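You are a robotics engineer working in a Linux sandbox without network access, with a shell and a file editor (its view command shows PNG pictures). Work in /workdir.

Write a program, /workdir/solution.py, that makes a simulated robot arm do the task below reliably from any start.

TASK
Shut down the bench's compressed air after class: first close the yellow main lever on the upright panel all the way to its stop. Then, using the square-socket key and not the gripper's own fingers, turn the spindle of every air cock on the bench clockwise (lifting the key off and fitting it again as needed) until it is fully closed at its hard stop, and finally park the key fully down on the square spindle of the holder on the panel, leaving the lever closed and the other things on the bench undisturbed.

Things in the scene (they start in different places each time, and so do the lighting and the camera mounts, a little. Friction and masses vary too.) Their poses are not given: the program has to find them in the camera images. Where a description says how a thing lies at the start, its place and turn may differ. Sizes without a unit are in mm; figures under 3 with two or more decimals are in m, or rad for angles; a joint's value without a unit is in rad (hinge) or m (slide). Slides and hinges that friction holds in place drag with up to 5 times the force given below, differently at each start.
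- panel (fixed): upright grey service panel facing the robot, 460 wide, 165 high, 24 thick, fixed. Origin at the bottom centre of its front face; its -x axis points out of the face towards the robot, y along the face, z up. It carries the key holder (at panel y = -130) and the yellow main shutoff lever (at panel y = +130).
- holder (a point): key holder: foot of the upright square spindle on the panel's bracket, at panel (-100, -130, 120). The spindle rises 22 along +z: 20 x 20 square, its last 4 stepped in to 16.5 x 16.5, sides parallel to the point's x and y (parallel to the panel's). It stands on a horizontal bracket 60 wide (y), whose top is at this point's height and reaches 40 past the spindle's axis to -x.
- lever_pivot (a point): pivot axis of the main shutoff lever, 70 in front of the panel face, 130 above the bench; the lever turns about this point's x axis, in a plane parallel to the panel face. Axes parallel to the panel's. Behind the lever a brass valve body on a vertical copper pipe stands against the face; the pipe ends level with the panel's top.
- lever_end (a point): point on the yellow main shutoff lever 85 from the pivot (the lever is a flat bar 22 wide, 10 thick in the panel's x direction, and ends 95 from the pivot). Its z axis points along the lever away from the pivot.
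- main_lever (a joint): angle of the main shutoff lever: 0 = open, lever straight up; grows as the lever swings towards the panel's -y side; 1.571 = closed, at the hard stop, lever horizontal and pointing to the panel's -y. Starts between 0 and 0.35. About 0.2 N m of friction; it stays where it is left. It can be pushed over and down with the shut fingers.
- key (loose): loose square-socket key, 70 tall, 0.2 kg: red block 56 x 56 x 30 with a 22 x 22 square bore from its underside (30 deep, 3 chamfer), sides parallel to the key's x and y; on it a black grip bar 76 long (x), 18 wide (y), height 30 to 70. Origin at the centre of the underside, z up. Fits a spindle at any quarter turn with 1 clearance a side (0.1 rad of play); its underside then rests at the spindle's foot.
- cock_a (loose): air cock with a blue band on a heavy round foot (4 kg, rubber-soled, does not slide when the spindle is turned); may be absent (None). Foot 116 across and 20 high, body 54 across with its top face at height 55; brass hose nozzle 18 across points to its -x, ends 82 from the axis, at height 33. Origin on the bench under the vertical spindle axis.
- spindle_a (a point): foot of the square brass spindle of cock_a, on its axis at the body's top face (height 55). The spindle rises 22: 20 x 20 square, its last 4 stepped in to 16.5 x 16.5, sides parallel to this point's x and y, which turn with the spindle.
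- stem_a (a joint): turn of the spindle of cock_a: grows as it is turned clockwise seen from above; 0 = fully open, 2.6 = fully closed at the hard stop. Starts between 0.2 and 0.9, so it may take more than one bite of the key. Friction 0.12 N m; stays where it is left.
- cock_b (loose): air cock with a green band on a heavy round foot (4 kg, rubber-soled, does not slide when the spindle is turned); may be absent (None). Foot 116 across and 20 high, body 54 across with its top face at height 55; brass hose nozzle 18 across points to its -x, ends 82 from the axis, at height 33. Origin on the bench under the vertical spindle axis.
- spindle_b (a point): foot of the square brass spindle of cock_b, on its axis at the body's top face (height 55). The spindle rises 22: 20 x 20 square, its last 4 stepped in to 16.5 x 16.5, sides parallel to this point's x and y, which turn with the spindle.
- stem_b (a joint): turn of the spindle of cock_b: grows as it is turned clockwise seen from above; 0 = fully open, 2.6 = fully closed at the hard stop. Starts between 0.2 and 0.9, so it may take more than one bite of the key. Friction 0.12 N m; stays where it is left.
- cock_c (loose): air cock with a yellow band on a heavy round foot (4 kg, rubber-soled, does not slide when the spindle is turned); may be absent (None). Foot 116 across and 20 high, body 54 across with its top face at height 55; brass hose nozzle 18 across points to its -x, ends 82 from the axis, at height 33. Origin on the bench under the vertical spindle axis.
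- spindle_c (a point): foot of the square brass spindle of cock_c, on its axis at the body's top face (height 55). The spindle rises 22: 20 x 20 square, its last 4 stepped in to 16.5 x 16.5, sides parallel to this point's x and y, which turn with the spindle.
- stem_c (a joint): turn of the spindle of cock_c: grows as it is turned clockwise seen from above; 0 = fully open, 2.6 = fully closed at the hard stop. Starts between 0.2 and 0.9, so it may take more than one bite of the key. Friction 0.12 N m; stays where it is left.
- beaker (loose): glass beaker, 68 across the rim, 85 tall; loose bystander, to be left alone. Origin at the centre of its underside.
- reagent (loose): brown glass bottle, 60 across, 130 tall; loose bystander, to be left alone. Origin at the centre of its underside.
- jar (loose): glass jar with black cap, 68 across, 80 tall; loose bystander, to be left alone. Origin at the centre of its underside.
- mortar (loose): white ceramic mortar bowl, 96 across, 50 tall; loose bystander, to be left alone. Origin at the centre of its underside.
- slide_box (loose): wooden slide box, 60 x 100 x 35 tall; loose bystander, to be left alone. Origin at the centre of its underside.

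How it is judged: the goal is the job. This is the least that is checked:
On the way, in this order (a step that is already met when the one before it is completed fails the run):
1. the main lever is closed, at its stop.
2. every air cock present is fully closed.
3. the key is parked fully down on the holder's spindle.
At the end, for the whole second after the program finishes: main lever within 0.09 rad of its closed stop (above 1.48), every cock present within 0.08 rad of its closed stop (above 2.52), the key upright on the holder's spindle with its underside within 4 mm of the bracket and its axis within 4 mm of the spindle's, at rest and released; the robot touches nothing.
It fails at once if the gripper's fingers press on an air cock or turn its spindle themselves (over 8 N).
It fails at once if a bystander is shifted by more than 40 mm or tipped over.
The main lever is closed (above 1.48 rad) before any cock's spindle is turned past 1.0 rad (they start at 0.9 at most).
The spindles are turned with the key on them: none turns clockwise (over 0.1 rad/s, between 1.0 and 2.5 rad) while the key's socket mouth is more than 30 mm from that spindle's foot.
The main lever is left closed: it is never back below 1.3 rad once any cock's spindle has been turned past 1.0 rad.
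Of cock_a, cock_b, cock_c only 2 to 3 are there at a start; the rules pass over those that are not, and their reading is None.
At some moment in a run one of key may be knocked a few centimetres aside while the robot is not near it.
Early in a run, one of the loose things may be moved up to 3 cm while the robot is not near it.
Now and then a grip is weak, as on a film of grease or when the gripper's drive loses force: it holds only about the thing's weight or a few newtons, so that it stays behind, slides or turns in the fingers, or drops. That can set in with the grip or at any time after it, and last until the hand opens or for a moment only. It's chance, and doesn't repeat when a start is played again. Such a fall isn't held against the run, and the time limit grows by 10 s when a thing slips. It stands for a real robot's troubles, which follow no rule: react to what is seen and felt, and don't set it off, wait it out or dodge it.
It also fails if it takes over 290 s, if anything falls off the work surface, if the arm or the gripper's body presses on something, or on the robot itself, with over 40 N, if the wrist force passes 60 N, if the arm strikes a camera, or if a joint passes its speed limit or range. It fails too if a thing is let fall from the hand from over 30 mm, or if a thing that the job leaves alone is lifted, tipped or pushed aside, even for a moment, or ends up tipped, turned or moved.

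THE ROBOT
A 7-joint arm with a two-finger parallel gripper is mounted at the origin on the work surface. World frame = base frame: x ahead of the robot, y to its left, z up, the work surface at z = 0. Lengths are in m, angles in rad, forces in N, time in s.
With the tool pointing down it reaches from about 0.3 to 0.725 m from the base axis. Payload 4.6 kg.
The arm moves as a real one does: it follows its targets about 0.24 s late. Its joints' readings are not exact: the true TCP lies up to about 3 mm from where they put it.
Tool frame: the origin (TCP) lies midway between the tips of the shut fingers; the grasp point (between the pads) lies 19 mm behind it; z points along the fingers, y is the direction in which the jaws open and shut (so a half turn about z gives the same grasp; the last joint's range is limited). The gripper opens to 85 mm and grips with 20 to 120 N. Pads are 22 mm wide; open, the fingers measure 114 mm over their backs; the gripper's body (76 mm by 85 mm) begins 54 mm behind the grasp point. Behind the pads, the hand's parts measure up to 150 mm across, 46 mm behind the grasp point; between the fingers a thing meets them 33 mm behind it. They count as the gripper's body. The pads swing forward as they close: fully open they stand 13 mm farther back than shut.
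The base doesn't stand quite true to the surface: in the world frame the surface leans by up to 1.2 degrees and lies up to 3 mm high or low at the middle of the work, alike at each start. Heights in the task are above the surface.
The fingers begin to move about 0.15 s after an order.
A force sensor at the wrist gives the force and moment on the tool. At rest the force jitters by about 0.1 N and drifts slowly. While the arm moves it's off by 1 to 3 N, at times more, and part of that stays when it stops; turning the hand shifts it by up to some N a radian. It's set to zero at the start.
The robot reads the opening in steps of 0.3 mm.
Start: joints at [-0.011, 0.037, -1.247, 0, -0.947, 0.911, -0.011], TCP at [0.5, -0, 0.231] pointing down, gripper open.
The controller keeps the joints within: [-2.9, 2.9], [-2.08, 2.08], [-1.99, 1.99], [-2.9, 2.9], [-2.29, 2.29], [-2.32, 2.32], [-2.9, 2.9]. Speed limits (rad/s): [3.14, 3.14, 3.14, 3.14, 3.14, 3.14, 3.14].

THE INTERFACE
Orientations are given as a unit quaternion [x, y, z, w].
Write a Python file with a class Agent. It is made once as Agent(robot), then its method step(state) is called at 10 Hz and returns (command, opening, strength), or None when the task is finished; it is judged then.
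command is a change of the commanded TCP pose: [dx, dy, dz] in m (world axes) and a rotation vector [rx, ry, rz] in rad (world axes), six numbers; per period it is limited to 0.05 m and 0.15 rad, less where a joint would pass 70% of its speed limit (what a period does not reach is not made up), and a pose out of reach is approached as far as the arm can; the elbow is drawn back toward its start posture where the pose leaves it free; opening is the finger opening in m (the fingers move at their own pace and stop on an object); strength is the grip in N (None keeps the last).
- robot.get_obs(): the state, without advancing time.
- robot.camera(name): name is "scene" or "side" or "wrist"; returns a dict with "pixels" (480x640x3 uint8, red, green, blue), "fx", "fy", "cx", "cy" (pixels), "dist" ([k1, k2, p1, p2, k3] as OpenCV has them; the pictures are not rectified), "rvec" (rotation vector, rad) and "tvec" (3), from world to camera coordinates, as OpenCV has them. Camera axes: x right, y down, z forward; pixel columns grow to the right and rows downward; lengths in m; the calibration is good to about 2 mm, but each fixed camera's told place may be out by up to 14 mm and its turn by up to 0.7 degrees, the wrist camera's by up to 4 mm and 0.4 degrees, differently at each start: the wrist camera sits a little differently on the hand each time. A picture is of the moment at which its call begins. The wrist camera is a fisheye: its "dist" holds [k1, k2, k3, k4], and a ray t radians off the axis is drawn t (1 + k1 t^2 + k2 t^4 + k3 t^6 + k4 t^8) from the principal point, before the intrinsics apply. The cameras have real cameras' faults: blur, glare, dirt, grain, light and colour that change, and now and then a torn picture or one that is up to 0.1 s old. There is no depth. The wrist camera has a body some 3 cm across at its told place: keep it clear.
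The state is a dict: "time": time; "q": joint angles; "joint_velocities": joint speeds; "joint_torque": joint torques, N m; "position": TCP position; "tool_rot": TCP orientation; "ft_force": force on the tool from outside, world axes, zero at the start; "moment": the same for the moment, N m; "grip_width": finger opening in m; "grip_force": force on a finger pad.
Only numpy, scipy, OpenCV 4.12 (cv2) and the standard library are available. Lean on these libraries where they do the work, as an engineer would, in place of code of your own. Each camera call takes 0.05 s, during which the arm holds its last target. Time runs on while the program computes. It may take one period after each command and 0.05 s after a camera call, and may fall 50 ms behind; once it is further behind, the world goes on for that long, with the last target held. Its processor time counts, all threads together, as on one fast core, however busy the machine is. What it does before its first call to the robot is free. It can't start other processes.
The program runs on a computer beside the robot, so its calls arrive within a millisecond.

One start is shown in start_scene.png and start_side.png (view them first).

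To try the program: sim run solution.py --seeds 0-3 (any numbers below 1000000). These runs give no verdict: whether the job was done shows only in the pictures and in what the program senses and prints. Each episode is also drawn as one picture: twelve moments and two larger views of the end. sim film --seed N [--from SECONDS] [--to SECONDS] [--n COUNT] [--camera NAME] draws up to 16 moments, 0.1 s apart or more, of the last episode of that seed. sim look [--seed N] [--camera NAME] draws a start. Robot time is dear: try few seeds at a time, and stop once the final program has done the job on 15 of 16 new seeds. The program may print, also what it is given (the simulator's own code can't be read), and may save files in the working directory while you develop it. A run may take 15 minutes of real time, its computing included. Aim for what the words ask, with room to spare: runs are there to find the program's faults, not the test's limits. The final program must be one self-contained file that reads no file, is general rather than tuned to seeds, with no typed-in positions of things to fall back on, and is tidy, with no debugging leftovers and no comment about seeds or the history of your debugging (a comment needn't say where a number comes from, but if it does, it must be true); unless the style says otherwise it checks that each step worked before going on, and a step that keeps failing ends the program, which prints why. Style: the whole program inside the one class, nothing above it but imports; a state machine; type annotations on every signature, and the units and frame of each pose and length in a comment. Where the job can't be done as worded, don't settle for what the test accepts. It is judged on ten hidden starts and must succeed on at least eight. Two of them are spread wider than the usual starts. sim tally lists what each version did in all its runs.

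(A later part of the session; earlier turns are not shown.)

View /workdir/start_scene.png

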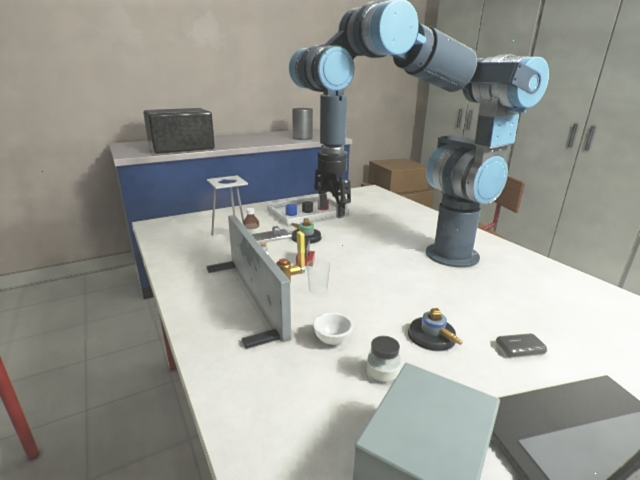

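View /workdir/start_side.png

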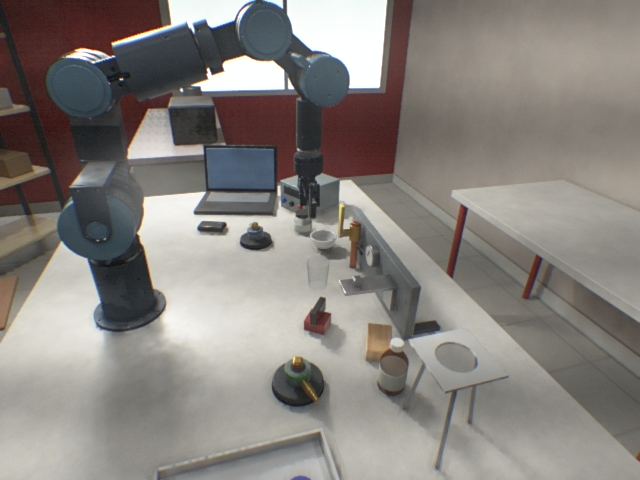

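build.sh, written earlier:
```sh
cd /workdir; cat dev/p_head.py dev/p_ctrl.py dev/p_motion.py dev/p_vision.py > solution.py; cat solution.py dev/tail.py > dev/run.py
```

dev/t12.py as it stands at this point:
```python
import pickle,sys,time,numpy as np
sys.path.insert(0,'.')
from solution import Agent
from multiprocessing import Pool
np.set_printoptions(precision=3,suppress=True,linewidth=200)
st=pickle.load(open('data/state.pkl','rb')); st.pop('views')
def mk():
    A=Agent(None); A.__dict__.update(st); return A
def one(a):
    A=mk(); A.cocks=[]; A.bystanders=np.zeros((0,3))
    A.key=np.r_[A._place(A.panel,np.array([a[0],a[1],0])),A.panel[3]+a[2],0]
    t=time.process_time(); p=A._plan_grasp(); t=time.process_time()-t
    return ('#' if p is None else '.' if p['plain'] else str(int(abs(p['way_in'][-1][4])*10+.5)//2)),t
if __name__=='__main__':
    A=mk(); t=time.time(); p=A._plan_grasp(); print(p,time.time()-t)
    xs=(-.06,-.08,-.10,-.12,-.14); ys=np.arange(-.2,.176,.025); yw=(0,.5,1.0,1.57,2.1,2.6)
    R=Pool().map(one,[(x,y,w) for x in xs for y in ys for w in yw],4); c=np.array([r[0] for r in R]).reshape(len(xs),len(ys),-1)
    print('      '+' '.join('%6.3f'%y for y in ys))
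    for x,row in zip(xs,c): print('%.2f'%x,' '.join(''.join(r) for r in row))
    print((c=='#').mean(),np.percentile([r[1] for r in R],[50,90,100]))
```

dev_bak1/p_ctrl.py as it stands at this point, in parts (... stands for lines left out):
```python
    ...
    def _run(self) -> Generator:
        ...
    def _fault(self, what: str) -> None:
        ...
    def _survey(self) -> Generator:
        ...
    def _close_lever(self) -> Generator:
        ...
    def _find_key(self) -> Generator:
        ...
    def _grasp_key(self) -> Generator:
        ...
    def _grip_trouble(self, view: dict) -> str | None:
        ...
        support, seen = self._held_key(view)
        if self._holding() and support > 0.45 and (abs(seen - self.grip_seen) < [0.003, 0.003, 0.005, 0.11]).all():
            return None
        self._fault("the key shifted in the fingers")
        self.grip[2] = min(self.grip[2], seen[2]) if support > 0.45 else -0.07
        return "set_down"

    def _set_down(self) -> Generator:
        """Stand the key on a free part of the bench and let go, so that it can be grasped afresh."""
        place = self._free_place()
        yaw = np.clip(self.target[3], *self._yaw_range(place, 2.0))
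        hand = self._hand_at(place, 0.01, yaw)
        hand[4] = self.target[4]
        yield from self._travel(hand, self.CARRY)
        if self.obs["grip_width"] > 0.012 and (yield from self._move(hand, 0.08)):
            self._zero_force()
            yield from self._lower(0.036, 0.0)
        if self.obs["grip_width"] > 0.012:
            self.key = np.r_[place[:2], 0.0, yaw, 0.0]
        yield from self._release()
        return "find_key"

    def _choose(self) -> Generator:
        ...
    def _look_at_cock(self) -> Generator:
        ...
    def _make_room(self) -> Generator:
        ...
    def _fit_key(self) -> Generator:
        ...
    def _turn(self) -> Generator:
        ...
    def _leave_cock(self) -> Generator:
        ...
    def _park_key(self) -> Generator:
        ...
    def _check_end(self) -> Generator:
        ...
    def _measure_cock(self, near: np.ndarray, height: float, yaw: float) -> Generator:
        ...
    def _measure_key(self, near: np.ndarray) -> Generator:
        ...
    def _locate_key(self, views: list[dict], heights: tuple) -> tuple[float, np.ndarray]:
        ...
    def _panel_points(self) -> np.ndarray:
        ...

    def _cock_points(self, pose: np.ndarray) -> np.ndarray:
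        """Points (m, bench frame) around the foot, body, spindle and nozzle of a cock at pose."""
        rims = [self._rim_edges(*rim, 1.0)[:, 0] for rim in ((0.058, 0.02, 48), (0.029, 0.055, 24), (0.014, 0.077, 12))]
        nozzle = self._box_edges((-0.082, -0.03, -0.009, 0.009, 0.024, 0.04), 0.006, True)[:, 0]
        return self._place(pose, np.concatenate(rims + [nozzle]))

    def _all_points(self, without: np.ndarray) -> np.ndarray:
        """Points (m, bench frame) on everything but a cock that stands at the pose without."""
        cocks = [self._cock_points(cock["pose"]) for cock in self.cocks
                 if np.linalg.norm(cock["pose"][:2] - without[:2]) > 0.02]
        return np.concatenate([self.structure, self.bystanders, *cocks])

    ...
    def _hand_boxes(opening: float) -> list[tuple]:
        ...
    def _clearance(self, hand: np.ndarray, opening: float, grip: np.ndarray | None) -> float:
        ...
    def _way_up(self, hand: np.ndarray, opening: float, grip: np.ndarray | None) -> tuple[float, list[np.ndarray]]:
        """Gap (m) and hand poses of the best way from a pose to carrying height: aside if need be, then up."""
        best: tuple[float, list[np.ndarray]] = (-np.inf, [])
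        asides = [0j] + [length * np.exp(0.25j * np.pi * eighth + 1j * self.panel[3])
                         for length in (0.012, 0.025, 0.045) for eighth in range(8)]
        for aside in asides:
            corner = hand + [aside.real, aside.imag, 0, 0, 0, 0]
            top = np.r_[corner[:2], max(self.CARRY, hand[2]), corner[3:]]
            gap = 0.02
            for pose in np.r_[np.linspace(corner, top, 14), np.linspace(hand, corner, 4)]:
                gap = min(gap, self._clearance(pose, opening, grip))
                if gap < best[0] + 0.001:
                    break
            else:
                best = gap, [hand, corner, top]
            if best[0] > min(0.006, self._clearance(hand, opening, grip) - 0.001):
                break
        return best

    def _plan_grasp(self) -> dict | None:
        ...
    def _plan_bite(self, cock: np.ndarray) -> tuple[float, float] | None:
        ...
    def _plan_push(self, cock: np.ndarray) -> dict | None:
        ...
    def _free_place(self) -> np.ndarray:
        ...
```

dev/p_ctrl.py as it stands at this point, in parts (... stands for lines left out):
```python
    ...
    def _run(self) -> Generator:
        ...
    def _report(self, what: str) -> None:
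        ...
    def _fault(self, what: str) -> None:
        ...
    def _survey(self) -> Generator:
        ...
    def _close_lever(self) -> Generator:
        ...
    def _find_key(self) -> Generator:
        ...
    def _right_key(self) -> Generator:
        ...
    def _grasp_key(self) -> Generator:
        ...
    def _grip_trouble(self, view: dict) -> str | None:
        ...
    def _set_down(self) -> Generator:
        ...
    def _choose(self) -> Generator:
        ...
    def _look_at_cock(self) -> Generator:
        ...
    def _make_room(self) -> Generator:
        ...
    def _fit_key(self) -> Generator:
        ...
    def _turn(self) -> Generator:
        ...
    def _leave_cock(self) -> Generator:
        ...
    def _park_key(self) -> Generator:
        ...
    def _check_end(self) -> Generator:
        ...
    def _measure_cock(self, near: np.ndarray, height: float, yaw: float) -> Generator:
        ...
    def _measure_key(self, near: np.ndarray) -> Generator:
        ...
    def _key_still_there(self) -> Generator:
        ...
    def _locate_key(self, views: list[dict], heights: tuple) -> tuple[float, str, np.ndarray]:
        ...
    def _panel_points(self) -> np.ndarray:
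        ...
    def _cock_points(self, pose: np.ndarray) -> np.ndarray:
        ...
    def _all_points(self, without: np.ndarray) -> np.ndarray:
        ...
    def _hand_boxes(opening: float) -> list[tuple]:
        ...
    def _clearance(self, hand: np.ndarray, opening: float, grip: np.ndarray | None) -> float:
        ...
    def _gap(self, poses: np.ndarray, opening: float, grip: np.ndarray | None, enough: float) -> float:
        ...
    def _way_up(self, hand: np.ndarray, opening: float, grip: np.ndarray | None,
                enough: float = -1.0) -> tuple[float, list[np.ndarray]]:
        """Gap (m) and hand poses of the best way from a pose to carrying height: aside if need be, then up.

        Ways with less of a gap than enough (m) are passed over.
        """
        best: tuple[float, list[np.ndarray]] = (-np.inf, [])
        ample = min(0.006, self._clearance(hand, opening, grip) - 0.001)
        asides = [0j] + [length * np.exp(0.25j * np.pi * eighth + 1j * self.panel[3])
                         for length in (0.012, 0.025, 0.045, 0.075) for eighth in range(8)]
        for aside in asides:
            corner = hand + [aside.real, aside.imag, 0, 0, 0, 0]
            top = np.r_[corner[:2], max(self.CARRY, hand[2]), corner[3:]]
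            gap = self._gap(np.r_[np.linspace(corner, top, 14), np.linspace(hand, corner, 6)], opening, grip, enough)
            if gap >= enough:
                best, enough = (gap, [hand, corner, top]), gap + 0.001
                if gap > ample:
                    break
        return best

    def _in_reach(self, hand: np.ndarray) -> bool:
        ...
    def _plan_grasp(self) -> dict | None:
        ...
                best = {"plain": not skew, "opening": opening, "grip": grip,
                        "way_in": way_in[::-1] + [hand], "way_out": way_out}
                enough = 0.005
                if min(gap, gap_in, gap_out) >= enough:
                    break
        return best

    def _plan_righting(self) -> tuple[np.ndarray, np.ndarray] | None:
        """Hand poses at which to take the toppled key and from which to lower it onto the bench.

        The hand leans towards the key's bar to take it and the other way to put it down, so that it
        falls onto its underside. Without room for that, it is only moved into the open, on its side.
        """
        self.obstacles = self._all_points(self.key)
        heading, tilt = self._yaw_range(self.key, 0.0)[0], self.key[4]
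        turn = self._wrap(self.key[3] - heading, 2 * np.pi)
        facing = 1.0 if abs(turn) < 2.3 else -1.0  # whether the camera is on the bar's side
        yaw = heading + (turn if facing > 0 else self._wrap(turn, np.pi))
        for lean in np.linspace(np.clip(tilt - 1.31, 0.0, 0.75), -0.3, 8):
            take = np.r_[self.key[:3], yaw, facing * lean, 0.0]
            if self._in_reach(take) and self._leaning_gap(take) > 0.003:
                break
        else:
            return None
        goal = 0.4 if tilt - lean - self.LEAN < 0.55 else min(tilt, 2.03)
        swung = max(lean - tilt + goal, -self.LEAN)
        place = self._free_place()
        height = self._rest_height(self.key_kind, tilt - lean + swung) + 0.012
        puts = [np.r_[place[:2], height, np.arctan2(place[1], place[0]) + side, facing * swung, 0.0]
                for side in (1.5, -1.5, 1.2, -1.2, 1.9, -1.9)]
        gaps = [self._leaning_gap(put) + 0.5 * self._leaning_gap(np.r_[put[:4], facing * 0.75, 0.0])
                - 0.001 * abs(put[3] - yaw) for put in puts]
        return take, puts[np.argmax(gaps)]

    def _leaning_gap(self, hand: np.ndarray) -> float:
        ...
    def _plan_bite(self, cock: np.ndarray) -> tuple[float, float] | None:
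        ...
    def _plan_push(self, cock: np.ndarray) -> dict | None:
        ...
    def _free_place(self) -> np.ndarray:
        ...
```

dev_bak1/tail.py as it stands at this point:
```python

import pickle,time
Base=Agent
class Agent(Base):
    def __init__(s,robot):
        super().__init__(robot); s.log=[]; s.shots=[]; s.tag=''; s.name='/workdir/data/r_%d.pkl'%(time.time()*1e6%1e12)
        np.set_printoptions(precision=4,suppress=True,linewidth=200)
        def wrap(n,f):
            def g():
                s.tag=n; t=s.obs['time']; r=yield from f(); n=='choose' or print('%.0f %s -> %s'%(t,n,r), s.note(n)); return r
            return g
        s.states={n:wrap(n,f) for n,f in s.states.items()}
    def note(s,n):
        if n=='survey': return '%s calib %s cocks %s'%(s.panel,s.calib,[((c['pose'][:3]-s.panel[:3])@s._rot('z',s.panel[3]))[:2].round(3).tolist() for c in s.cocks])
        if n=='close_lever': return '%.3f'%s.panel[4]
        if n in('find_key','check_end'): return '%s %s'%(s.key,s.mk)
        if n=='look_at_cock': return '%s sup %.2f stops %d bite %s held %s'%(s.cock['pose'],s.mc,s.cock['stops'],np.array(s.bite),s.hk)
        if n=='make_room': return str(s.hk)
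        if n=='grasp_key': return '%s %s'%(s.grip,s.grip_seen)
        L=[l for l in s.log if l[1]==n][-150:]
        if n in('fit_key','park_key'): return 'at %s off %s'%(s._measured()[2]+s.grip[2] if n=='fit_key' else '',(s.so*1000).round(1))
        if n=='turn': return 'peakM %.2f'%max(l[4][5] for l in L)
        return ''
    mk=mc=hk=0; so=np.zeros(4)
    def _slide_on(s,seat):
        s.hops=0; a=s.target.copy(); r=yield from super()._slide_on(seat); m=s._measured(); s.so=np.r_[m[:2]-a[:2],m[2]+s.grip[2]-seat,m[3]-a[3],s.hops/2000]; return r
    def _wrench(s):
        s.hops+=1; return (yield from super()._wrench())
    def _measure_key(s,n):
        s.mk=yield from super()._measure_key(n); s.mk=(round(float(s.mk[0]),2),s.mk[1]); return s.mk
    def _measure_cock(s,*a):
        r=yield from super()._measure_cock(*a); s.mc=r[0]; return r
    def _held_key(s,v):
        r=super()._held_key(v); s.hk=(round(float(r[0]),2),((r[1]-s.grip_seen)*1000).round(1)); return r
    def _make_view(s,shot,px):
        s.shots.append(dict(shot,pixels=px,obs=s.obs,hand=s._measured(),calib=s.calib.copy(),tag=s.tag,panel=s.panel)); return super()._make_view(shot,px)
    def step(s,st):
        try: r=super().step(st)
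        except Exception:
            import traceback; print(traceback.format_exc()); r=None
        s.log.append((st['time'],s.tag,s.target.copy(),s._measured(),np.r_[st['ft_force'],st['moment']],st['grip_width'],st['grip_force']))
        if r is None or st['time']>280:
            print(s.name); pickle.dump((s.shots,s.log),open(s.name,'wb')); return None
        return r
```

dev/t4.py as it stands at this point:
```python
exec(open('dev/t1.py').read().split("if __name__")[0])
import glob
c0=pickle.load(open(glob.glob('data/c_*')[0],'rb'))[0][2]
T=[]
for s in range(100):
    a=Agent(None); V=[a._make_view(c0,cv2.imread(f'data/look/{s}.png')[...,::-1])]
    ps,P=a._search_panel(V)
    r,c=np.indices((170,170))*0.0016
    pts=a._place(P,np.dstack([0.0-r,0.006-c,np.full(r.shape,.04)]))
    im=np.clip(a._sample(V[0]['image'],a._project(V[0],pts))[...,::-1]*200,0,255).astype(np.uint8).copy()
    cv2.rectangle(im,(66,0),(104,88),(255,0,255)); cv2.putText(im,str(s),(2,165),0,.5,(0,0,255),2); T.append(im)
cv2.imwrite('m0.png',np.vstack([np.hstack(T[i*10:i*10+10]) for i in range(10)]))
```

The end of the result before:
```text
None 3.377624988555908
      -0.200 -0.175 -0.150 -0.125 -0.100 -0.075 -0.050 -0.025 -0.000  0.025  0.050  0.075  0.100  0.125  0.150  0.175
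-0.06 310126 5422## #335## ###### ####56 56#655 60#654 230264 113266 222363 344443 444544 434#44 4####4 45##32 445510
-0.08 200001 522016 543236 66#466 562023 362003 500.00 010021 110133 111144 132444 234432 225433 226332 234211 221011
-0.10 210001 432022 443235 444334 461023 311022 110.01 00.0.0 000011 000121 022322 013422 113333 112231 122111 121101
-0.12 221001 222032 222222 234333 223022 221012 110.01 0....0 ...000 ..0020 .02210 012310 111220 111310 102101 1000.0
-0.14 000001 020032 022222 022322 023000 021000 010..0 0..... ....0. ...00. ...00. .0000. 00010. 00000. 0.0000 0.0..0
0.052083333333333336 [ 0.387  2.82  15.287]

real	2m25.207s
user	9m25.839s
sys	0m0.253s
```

```bash
cd /workdir && cat > dev/t13.py <<'E'
exec(open('dev/t12.py').read().split("if __name__")[0])
def openlever(A,ang):
    L=A._box_edges((-0.005,0.005,-0.011,0.011,0.0,0.095),0.005)[:,0]@A._rot('x',ang).T+A.PIVOT
    A.CLOSED_LEVER=A.FITTINGS[2]; A.structure=np.r_[A._panel_points(),A._place(A.panel,L)]; A.CARRY=0.3
A=mk(); print((A.bystanders[::36]-A.panel[:3])@A._rot('z',A.panel[3]))
for ang in(0.07,.3):
    A=mk(); openlever(A,ang); t=time.time(); print(A._plan_grasp(),time.time()-t)
A=mk(); A.bystanders=A.bystanders[:0]; print('no bystanders',A._plan_grasp())
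for y in(.05,.075,.1,.125,.15):
  o=''
  for w in (0,.5,1.0,1.57,2.1,2.6):
    A=mk(); openlever(A,.2); A.cocks=[]; A.bystanders=np.zeros((0,3)); A.key=np.r_[A._place(A.panel,np.array([-.062,y,0])),A.panel[3]+w,0]; p=A._plan_grasp()
    o+='#' if p is None else '.' if p['plain'] else str(int(abs(p['way_in'][-1][4])*10+.5)//2)
  print(y,o)
E
export OMP_NUM_THREADS=1 OPENBLAS_NUM_THREADS=1; time python3 dev/t13.py
```

```text
[[ 0.01  -0.311  0.03 ]
 [ 0.01  -0.311  0.06 ]
 [ 0.01  -0.311  0.09 ]
 [ 0.002 -0.31   0.105]
 [-0.005 -0.31   0.118]
 [-0.005 -0.31   0.13 ]
 [-0.16  -0.299  0.035]
 [-0.188 -0.208  0.035]
 [ 0.027  0.298  0.025]
 [ 0.019  0.299  0.05 ]
 [-0.054  0.405  0.03 ]
 [-0.054  0.405  0.055]
 [-0.054  0.405  0.08 ]
 [-0.232  0.115  0.03 ]
 [-0.234  0.115  0.06 ]
 [-0.236  0.115  0.085]]
{'plain': False, 'opening': np.float64(0.04319197913163656), 'grip': array([ 0.025,  0.   , -0.046]), 'way_in': [array([ 0.514,  0.024,  0.3  ,  0.232, -0.6  ,  0.   ]), array([ 0.514,  0.024,  0.083,  0.232, -0.6  ,  0.   ]), array([ 0.514,  0.024,  0.083,  0.232, -0.6  ,  0.   ]), array([ 0.538,  0.03 ,  0.046,  0.232, -0.6  ,  0.   ])], 'way_out': [array([ 0.538,  0.03 ,  0.052,  0.232, -0.6  ,  0.   ]), array([ 0.539,  0.018,  0.052,  0.232, -0.6  ,  0.   ]), array([ 0.539,  0.018,  0.3  ,  0.232, -0.6  ,  0.   ])]} 6.24674654006958
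None 5.753199100494385
no bystanders {'plain': False, 'opening': np.float64(0.04319197913163656), 'grip': array([ 0.025,  0.   , -0.046]), 'way_in': [array([ 0.5  ,  0.021,  0.225,  0.232, -0.8  ,  0.   ]), array([ 0.5  ,  0.021,  0.085,  0.232, -0.8  ,  0.   ]), array([ 0.5  ,  0.021,  0.085,  0.232, -0.8  ,  0.   ]), array([ 0.538,  0.03 ,  0.046,  0.232, -0.8  ,  0.   ])], 'way_out': [array([ 0.538,  0.03 ,  0.052,  0.232, -0.8  ,  0.   ]), array([ 0.464,  0.025,  0.052,  0.232, -0.8  ,  0.   ]), array([ 0.464,  0.025,  0.225,  0.232, -0.8  ,  0.   ])]}
0.05 111342
0.075 321453
0.1 414#64
0.125 432##3
0.15 444#22

real	2m23.482s
user	2m22.769s
sys	0m0.132s
```

```bash
cd /workdir && python3 - <<'E'
def sub(f,a,b,n=1):
    s=open(f).read(); assert s.count(a)>=1,(f,a); open(f,'w').write(s.replace(a,b) if n==0 else s.replace(a,b,n))
c='dev/p_ctrl.py'
sub(c,'''        asides = [0j] + [length * np.exp(0.25j * np.pi * eighth + 1j * self.panel[3])
                         for length in (0.012, 0.025, 0.045, 0.075) for eighth in range(8)]
        for aside in asides:
            corner = hand + [aside.real, aside.imag, 0, 0, 0, 0]
''','''        steps = ((0.012, 0.0), (0.025, 0.0), (0.045, 0.0), (0.06, 0.03), (0.08, 0.0), (0.09, 0.034))  # m aside, m up
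        asides = [(length * np.cos(heading), length * np.sin(heading), rise)
                  for length, rise in steps for heading in self.panel[3] + np.arange(8) * np.pi / 4]
        for aside in [(0.0, 0.0, 0.0), *asides]:
            corner = hand + [*aside, 0, 0, 0]
''')
sub(c,'max(self.CARRY, hand[2]), corner[3:]]','max(self.CARRY, corner[2]), corner[3:]]')
sub(c,'np.linspace(hand, corner, 6)','np.linspace(hand, corner, 8)')
E
sh dev/build.sh; export OMP_NUM_THREADS=1 OPENBLAS_NUM_THREADS=1; time python3 dev/t12.py; grep -n "_set_down(self" -A16 dev/p_ctrl.py; grep -n "_plan_righting(self" -A32 dev/p_ctrl.py
```

```text
{'plain': False, 'opening': np.float64(0.04319197913163656), 'grip': array([ 0.025,  0.   , -0.046]), 'way_in': [array([ 0.514,  0.024,  0.225,  0.232, -0.6  ,  0.   ]), array([ 0.514,  0.024,  0.083,  0.232, -0.6  ,  0.   ]), array([ 0.514,  0.024,  0.083,  0.232, -0.6  ,  0.   ]), array([ 0.538,  0.03 ,  0.046,  0.232, -0.6  ,  0.   ])], 'way_out': [array([ 0.538,  0.03 ,  0.052,  0.232, -0.6  ,  0.   ]), array([ 0.479, -0.038,  0.086,  0.232, -0.6  ,  0.   ]), array([ 0.479, -0.038,  0.225,  0.232, -0.6  ,  0.   ])]} 3.7605748176574707
      -0.200 -0.175 -0.150 -0.125 -0.100 -0.075 -0.050 -0.025 -0.000  0.025  0.050  0.075  0.100  0.125  0.150  0.175
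-0.06 310126 5422## #335## ##4### ####56 56#655 60#654 230264 113266 222363 344343 444544 434#44 4####4 45##32 445510
-0.08 200001 522016 543236 666345 562022 362003 500.00 010021 110133 111144 132444 234432 225433 226332 234211 221011
-0.10 210001 432022 443235 445344 461023 311022 110.01 00.0.0 000011 000121 022322 013422 113333 112231 122111 121101
-0.12 221001 222032 222222 234333 223022 221012 110.01 0....0 ...000 ..0020 .02210 012310 111220 111310 102101 1000.0
-0.14 000001 020032 022222 023322 023000 021000 010..0 0..... ....0. ...00. ...00. .0000. 00010. 00000. 0.0000 0.0..0
0.04791666666666667 [ 0.404  2.819 19.912]
153:    def _set_down(self) -> Generator:
154-        """Stand the key on a free part of the bench and let go, so that it can be grasped afresh."""
155-        place = self._free_place()
156-        yaw = np.clip(self.target[3], *self._yaw_range(place, 2.0))
157-        hand = self._hand_at(place, 0.01, yaw)
158-        hand[4] = self.target[4]
159-        yield from self._travel(hand, self.CARRY)
160-        if not self._empty() and (yield from self._move(hand, 0.08)):
161-            self._zero_force()
162-            yield from self._lower(0.036, 0.0)
163-        if not self._empty():
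164-            self.key = np.r_[place[:2], 0.0, yaw, 0.0]
165-        yield from self._release()
166-        return "find_key"
167-
168-    def _choose(self) -> Generator:
169-        """Go on with the nearest cock that is still open, or park the key when there is none."""
511:    def _plan_righting(self) -> tuple[np.ndarray, np.ndarray] | None:
512-        """Hand poses at which to take the toppled key and from which to lower it onto the bench.
513-
514-        The hand leans towards the key's bar to take it and the other way to put it down, so that it
515-        falls onto its underside. Without room for that, it is only moved into the open, on its side.
516-        """
517-        self.obstacles = self._all_points(self.key)
518-        heading, tilt = self._yaw_range(self.key, 0.0)[0], self.key[4]
519-        turn = self._wrap(self.key[3] - heading, 2 * np.pi)
520-        facing = 1.0 if abs(turn) < 2.3 else -1.0  # whether the camera is on the bar's side
521-        yaw = heading + (turn if facing > 0 else self._wrap(turn, np.pi))
522-        for lean in np.linspace(np.clip(tilt - 1.31, 0.0, 0.75), -0.3, 8):
523-            take = np.r_[self.key[:3], yaw, facing * lean, 0.0]
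524-            if self._in_reach(take) and self._leaning_gap(take) > 0.003:
525-                break
526-        else:
527-            return None
528-        goal = 0.4 if tilt - lean - self.LEAN < 0.55 else min(tilt, 2.03)
529-        swung = max(lean - tilt + goal, -self.LEAN)
530-        place = self._free_place()
531-        height = self._rest_height(self.key_kind, tilt - lean + swung) + 0.012
532-        puts = [np.r_[place[:2], height, np.arctan2(place[1], place[0]) + side, facing * swung, 0.0]
533-                for side in (1.5, -1.5, 1.2, -1.2, 1.9, -1.9)]
534-        gaps = [self._leaning_gap(put) + 0.5 * self._leaning_gap(np.r_[put[:4], facing * 0.75, 0.0])
535-                - 0.001 * abs(put[3] - yaw) for put in puts]
536-        return take, puts[np.argmax(gaps)]
537-
538-    def _leaning_gap(self, hand: np.ndarray) -> float:
539-        """Least gap (m) of the open hand at a pose, drawn back from it, and on the way up from both."""
540-        return min(self._clearance(pose + [0, 0, rise, 0, 0, 0], 0.085, None)
541-                   for pose in (hand, self._backed(hand)) for rise in np.arange(0.0, 0.14, 0.02))
542-
543-    def _plan_bite(self, cock: np.ndarray) -> tuple[float, float] | None:

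real	2m50.228s
user	11m4.622s
sys	0m0.234s
```

```bash
cd /workdir && python3 - <<'E'
def sub(f,a,b,n=1):
    s=open(f).read(); assert s.count(a)>=1,(f,a); open(f,'w').write(s.replace(a,b) if n==0 else s.replace(a,b,n))
c='dev/p_ctrl.py'
sub(c,'''        place = self._free_place()
        yaw = np.clip(self.target[3], *self._yaw_range(place, 2.0))
        hand = self._hand_at(place, 0.01, yaw)
        hand[4] = self.target[4]
        yield from self._travel(hand, self.CARRY)
''','''        hand = self._plan_put(0.01 - self.grip[2], self.target[4], 0.0)
        yield from self._travel(hand, self.CARRY)
''')
sub(c,'''            self.key = np.r_[place[:2], 0.0, yaw, 0.0]
        yield from self._release()''','''            self.key = np.r_[self._place(hand, self.grip)[:2], 0.0, hand[3], 0.0]
        yield from self._release()''')
s=open(c).read()
a=s.index('        place = self._free_place()\n        height = self._rest'); b=s.index('    def _leaning_gap')
s=s[:a]+'''        height = self._rest_height(self.key_kind, tilt - lean + swung) + 0.012
        return take, self._plan_put(height, facing * swung, facing * 0.75)

    def _plan_put(self, height: float, pitch: float, next_pitch: float) -> np.ndarray:
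        """Hand pose at a free place, TCP at height (m), yawed to have room at pitch and at next_pitch (rad)."""
        self.obstacles = self._all_points()
        place = self._free_place()
        yaws = np.linspace(*self._yaw_range(place, 2.0), 17)
        room = [sum(self._leaning_gap(hand) + self._in_reach(hand)
                    for hand in (np.r_[place[:2], height, yaw, lean, 0.0] for lean in (pitch, pitch, next_pitch)))
                for yaw in yaws]
        return np.r_[place[:2], height, yaws[np.argmax(room - 0.002 * abs(yaws - self.target[3]))], pitch, 0.0]

'''+s[b:]
open(c,'w').write(s)
sub(c,'''    def _all_points(self, without: np.ndarray) -> np.ndarray:''','''    def _all_points(self, without: np.ndarray | None = None) -> np.ndarray:''')
sub(c,'''                 if np.linalg.norm(cock["pose"][:2] - without[:2]) > 0.02]''','''                 if without is None or np.linalg.norm(cock["pose"][:2] - without[:2]) > 0.02]''')
sub(c,'''        room = [sum(self._leaning_gap(hand) + self._in_reach(hand)
                    for hand in (np.r_[place[:2], height, yaw, lean, 0.0] for lean in (pitch, pitch, next_pitch)))
                for yaw in yaws]
        return np.r_[place[:2], height, yaws[np.argmax(room - 0.002 * abs(yaws - self.target[3]))], pitch, 0.0]
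''','''        merit = -0.002 * abs(yaws - self.target[3])
        for weight, lean in ((2.0, pitch), (1.0, next_pitch)):
            hands = [np.r_[place[:2], height, yaw, lean, 0.0] for yaw in yaws]
            merit += [weight * (self._leaning_gap(hand) + self._in_reach(hand)) for hand in hands]
        return np.r_[place[:2], height, yaws[np.argmax(merit)], pitch, 0.0]
''')
sub('dev/tail.py','''    def _wrench(s):''','''    def _plan_grasp(s):
        r=super()._plan_grasp()
        if r and not r['plain']: print('skew',r)
        return r
    def _wrench(s):''')
E
sh dev/build.sh; ls dev data/look | head -60; cat dev/t7.py 2>/dev/null | head -40; sim look --help | head
```

```text
data/look:
0.png
1.png
10.png
11.png
12.png
13.png
14.png
15.png
16.png
17.png
18.png
19.png
2.png
20.png
21.png
22.png
23.png
24.png
25.png
26.png
27.png
28.png
29.png
3.png
30.png
31.png
32.png
33.png
34.png
35.png
36.png
37.png
38.png
39.png
4.png
40.png
41.png
42.png
43.png
44.png
45.png
46.png
47.png
48.png
49.png
5.png
50.png
51.png
52.png
53.png
54.png
55.png
56.png
57.png
58.png
59.png
6.png
60.png
61.png
import pickle,time
exec(open('solution.py').read())
np.set_printoptions(precision=3,suppress=True,linewidth=150)
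T=[]
for s in (1,28,57,62,68,70,76,80,99,73,58,56,84):
    a=Agent(None); V=[a._make_view(c,c['pixels']) for c in pickle.load(open(f'data/s{s}.pkl','rb'))]
    a.panel=a._search_panel(V); C=a._search_cocks(V)
    th=[('panel',a.panel,(.01,.01,0,.05,.1))]+[('cock',c[1],(.01,.01,0,0,.3)) for c in C if c[0]>1.2]
    q,a.panel=a._fit(V,th,(5,4,3,2,2,2),True)[0]
    loc=lambda p:((p[:3]-a.panel[:3])@a._rot('z',a.panel[3])*1000).round()[:2]
    out=[]
    for sc,p in C:
        f,p=a._fit(V,[("cock", p, (0.01, 0.01, 0, 0, 0.3))], (4, 3, 2))[0]; out.append('%.2f/%.2f%s'%(sc,f,loc(p)))
    k=a._search_key(V[2:],0)
    print(s,round(q,2),a.calib[6:],*out,'key %.2f'%k[0],loc(k[1]))
    r,c=np.indices((220,320))*0.002
    pts=a._place(a.panel,np.dstack([0.04-r,0.25-c,np.full(r.shape,.03)]))
    ims=[];ws=[]
    for v in V:
        px=a._project(v,pts); ray=pts-a._eye(v)
        ws.append(a._sample(v['usable'],px)*~a._behind_panel(pts,a._eye(v))*(ray[...,2]**2/(ray**2).sum(2))**4+1e-6); ims.append(a._sample(v['image'],px))
    im=np.clip(sum(i*w[...,None] for i,w in zip(ims,ws))/sum(ws)[...,None]*200,0,255)[...,::-1].astype(np.uint8).copy()
    cv2.rectangle(im,(175,20),(205,90),(255,0,255)); cv2.rectangle(im,(54,52),(107,57),(255,0,255)); cv2.putText(im,str(s),(2,215),0,.6,(0,0,255),2); T.append(cv2.resize(im,None,fx=1.5,fy=1.5))
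T+=[T[0]*0]*3
cv2.imwrite('m0.png',np.vstack([np.hstack(T[i*4:i*4+4]) for i in range(4)]))
usage: sim look [-h] [--seed SEED] [--camera CAMERA]

options:
  -h, --help       show this help message and exit
  --seed SEED
  --camera CAMERA
```

```bash
cd /workdir && python3 - <<'E'
import cv2,numpy as np
T=[]
for s in range(100):
    im=cv2.imread(f'data/look/{s}.png'); h,w=im.shape[:2]; im=cv2.resize(im,(640,480))[40:220,190:450].astype(float); im=np.clip(im*200/np.percentile(im,85),0,255).astype(np.uint8); im=cv2.resize(im,(195,135),interpolation=cv2.INTER_AREA)
    cv2.putText(im,str(s),(2,14),0,.5,(255,0,0),2); T.append(im)
cv2.imwrite('m0.png',np.vstack([np.hstack(T[i:i+10]) for i in range(0,100,10)]))
E
```

View /workdir/m0.png

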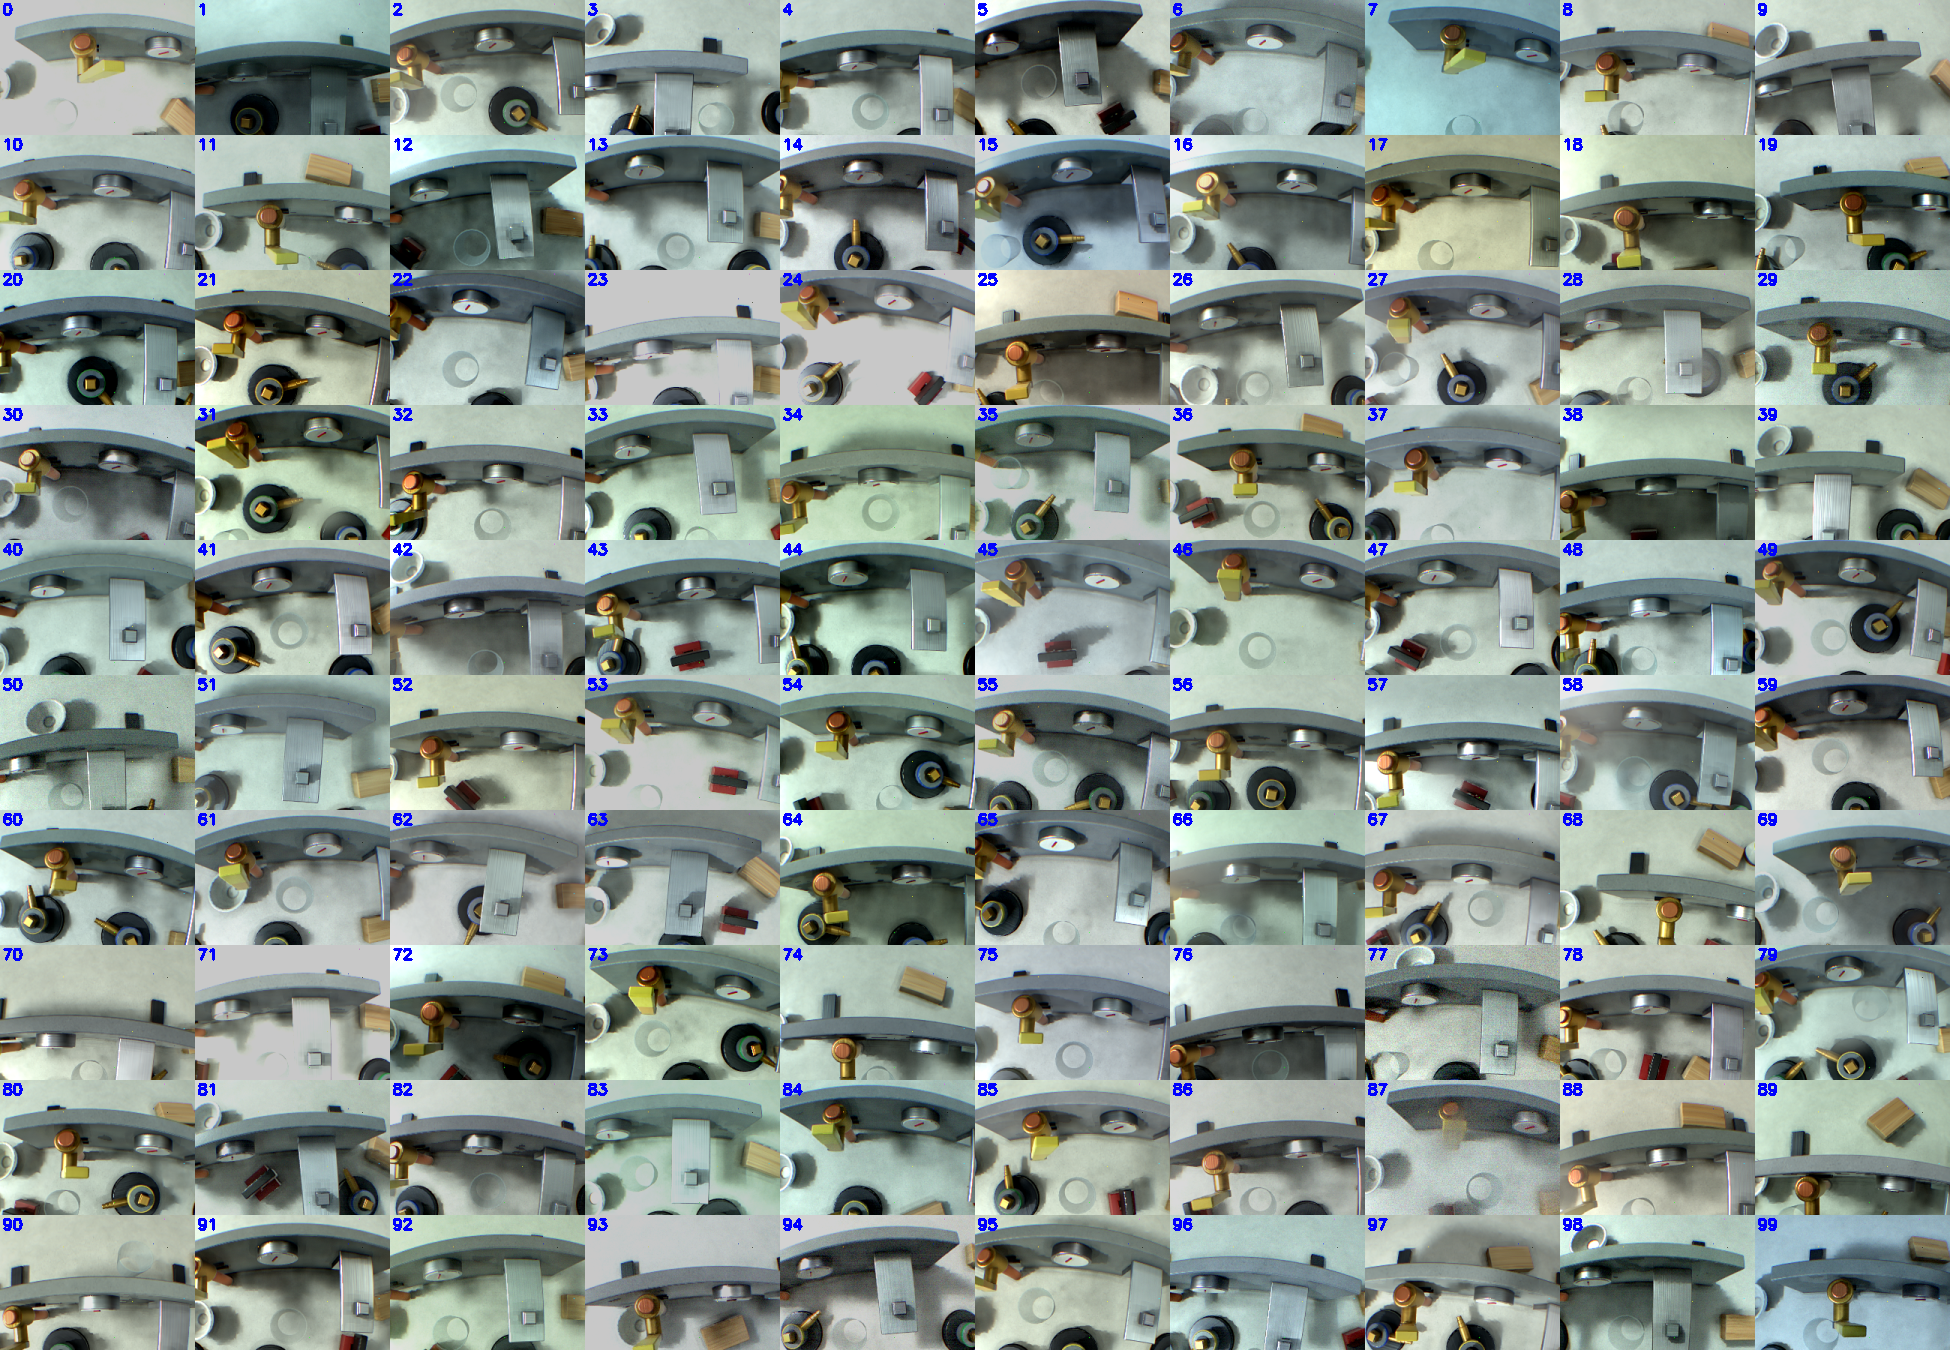

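```bash
cd /workdir && cat > dev/stoptail.py <<'E'

Logged=Agent
class Agent(Logged):
    skew=False
    def step(s,st):
        r=super().step(st)
        s.skew|=s.tag=='set_down'
        if r is not None and (any(c['status']=='closed' for c in s.cocks) or (s.skew and s.tag=='look_at_cock')): pickle.dump((s.shots,s.log),open(s.name,'wb')); print(s.name); return None
        return r
E
cat dev/run.py dev/stoptail.py > dev/stop.py; sim run dev/stop.py --seeds 14,52,200,203 | cut -c1-520
```

```text
seed 14: ran (73.26 s, 2.76 s of it while the program computed)
  peaks (forces smoothed over 0.04 s; joint_speed as a share of its limit): {'wrist_N': 29.46, 'joint_speed': 0.49}
  printed:
    0 survey -> close_lever [0.6954 0.0189 0.     0.0172 0.0579] calib [ 0.0035  0.0017 -0.0014  0.0004 -0.0072  0.0049 -0.0068  0.0007  0.0019] cocks [[-0.245, -0.132], [-0.164, 0.022], [-0.264, 0.272]]
    30 s: lever closed: stop felt, seen at 1.53 rad; 3 cocks to close
    14 close_lever -> find_key 1.532
    30 find_key -> grasp_key [ 0.5951 -0.2326  0.      1.1695  0.    ] (0.9, 'key', array([ 0.5951, -0.2326,  0.    ,  1.1695,  0.    ]))
    37 grasp_key -> choose [ 0.     0.    -0.046] [-0.0039  0.0004 -0.0462  0.0207]
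    49 look_at_cock -> fit_key [ 0.4524 -0.1178  0.      1.64    0.6615] sup 0.94 stops 0 bite [ 0.9785 -1.36  ] held (0.93, array([ 0.9, -0.2,  0.8, -9.9]))
    51 fit_key -> turn at 0.055 off [ 0.3 -0.   0.  -0.1  0. ]
    62 turn -> look_at_cock peakM 0.54
    72 s: cock closed: stop felt 1 time(s), stem seen at 2.60 rad
    71 look_at_cock -> choose [ 0.4521 -0.1175  0.      1.64    2.5983] sup 0.92 stops 1 bite [ 0.9785 -1.36  ] held (0.9, array([  1.8,  -0.2,  -0.2, -12.5]))
    /workdir/data/r_221438055890.pkl
seed 52: ran (88.78 s, 3.18 s of it while the program computed)
  peaks (forces smoothed over 0.04 s; joint_speed as a share of its limit): {'wrist_N': 21.08, 'joint_speed': 0.49}
  printed:
    0 survey -> close_lever [ 0.6477 -0.0566  0.      0.019   0.2153] calib [ 0.0021  0.0015  0.0007 -0.0044 -0.0059  0.0054 -0.0019  0.002  -0.0002] cocks [[-0.322, -0.248], [-0.117, 0.466]]
    31 s: lever closed: stop felt, seen at 1.56 rad; 2 cocks to close
    18 close_lever -> find_key 1.562
    31 find_key -> grasp_key [0.5306 0.0475 0.     0.8037 0.    ] (0.9, 'key', array([0.5306, 0.0475, 0.    , 0.8037, 0.    ]))
    skew {'plain': False, 'opening': np.float64(0.030000000000000103), 'grip': array([ 0.025,  0.   , -0.046]), 'way_in': [array([ 0.5087,  0.0248,  0.225 ,  0.8037, -0.2   ,  0.    ]), array([ 0.5087,  0.0248,  0.0782,  0.8037, -0.2   ,  0.    ]), array([ 0.5087,  0.0248,  0.0782,  0.8037, -0.2   ,  0.    ]), array([ 0.5132,  0.0295,  0.046 ,  0.8037, -0.2   ,  0.    ])], 'way_out': [array([ 0.5132,  0.0295,  0.052 ,  0.8037, -0.2   ,  0.    ]), array([ 0.5012,  0.0293,  0.052 ,  0.8037, -0.2   ,  0.    ]), array(
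    44 s: the key moved, or the way to it was not free
    34 grasp_key -> find_key [0. 0. 0.] [0. 0. 0. 0.]
    44 find_key -> grasp_key [0.5292 0.0805 0.     0.8036 0.    ] (0.86, 'key', array([0.5292, 0.0805, 0.    , 0.8036, 0.    ]))
    skew {'plain': False, 'opening': np.float64(0.030000000000000124), 'grip': array([ 0.025,  0.   , -0.046]), 'way_in': [array([ 0.5074,  0.0578,  0.225 ,  0.8036, -0.2   ,  0.    ]), array([ 0.5074,  0.0578,  0.0782,  0.8036, -0.2   ,  0.    ]), array([ 0.5074,  0.0578,  0.0782,  0.8036, -0.2   ,  0.    ]), array([ 0.5119,  0.0625,  0.046 ,  0.8036, -0.2   ,  0.    ])], 'way_out': [array([ 0.5119,  0.0625,  0.052 ,  0.8036, -0.2   ,  0.    ]), array([ 0.5033,  0.0708,  0.052 ,  0.8036, -0.2   ,  0.    ]), array(
    50 grasp_key -> set_down [ 0.025  0.    -0.046] [ 0.0238  0.0004 -0.0491  0.0092]
    66 set_down -> find_key 
    72 find_key -> grasp_key [0.3573 0.0683 0.     0.9092 0.    ] (0.76, 'key', array([0.3573, 0.0683, 0.    , 0.9092, 0.    ]))
    76 grasp_key -> choose [ 0.     0.    -0.046] [-0.0018  0.0001 -0.0507  0.0087]
    /workdir/data/r_221437996830.pkl
seed 200: ran (67.03 s, 2.53 s of it while the program computed)
  peaks (forces smoothed over 0.04 s; joint_speed as a share of its limit): {'wrist_N': 23.18, 'joint_speed': 0.49}
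  printed:
    0 survey -> close_lever [ 0.6089 -0.0216  0.      0.0892  0.2552] calib [ 0.001  -0.0012 -0.001  -0.001  -0.0057 -0.0009 -0.0066  0.004   0.0006] cocks [[-0.11, -0.233], [-0.14, 0.249], [-0.049, 0.415]]
    29 s: lever closed: stop felt, seen at 1.56 rad; 3 cocks to close
    14 close_lever -> find_key 1.557
    29 find_key -> grasp_key [ 0.3857 -0.1319  0.      0.5207  0.    ] (0.91, 'key', array([ 0.3857, -0.1319,  0.    ,  0.5207,  0.    ]))
    32 grasp_key -> choose [ 0.     0.    -0.046] [-0.0009  0.0001 -0.0496 -0.0182]
    44 look_at_cock -> fit_key [ 0.5206 -0.2635  0.      4.58    0.4197] sup 0.89 stops 0 bite [ 1.0187 -1.5616] held (0.88, array([-0.7,  0.1,  1.1, -1.4]))
    45 fit_key -> turn at 0.055 off [ 0.4 -0.1  0.  -0.2  0. ]
    55 turn -> look_at_cock peakM 0.46
    66 s: cock closed: stop felt 1 time(s), stem seen at 2.62 rad
    64 look_at_cock -> choose [ 0.5203 -0.2635  0.      4.58    2.6172] sup 0.92 stops 1 bite [ 1.0187 -1.5616] held (0.8, array([-0.5,  0.1, -0.2, 14.9]))
    /workdir/data/r_221437833170.pkl
seed 203: ran (88.93 s, 6.33 s of it while the program computed)
  peaks (forces smoothed over 0.04 s; joint_speed as a share of its limit): {'wrist_N': 49.99, 'joint_speed': 0.65}
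  printed:
    0 survey -> close_lever [ 0.6187 -0.0444  0.      0.0586  0.0747] calib [ 0.0029  0.0004  0.001   0.0008 -0.0053  0.006  -0.0063  0.0009 -0.0009] cocks [[-0.205, -0.037], [-0.269, -0.267], [-0.144, 0.231]]
    29 s: lever closed: stop felt, seen at 1.54 rad; 3 cocks to close
    14 close_lever -> find_key 1.545
    29 find_key -> grasp_key [0.5512 0.0512 0.     1.0281 0.    ] (0.74, 'key', array([0.5512, 0.0512, 0.    , 1.0281, 0.    ]))
    skew {'plain': False, 'opening': np.float64(0.043191979131636596), 'grip': array([ 0.025,  0.   , -0.046]), 'way_in': [array([ 0.5139,  0.0241,  0.225 ,  0.2281, -0.6   ,  0.    ]), array([ 0.5139,  0.0241,  0.0826,  0.2281, -0.6   ,  0.    ]), array([ 0.5139,  0.0241,  0.0826,  0.2281, -0.6   ,  0.    ]), array([ 0.5383,  0.0298,  0.046 ,  0.2281, -0.6   ,  0.    ])], 'way_out': [array([ 0.5383,  0.0298,  0.052 ,  0.2281, -0.6   ,  0.    ]), array([ 0.4785, -0.0375,  0.086 ,  0.2281, -0.6   ,  0.    ]), array(
    35 grasp_key -> set_down [ 0.025  0.    -0.046] [ 0.0262  0.0011 -0.0458 -0.0003]
    57 s: the hand met something where the way should be free
    58 s: the hand met something where the way should be free
    56 set_down -> find_key 
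    71 find_key -> grasp_key [0.3175 0.1942 0.     2.8522 0.    ] (0.9, 'key', array([0.3175, 0.1942, 0.    , 2.8522, 0.    ]))
    76 grasp_key -> choose [ 0.     0.    -0.046] [ 0.0001  0.0003 -0.0489  0.0077]
    /workdir/data/r_221437889233.pkl
seed 14 drawn, picture: /workdir/pics/film_63_14.png
seed 52 drawn, picture: /workdir/pics/film_63_52.png
seed 200 drawn, picture: /workdir/pics/film_63_200.png
seed 203 drawn, picture: /workdir/pics/film_63_203.png
4 run
```

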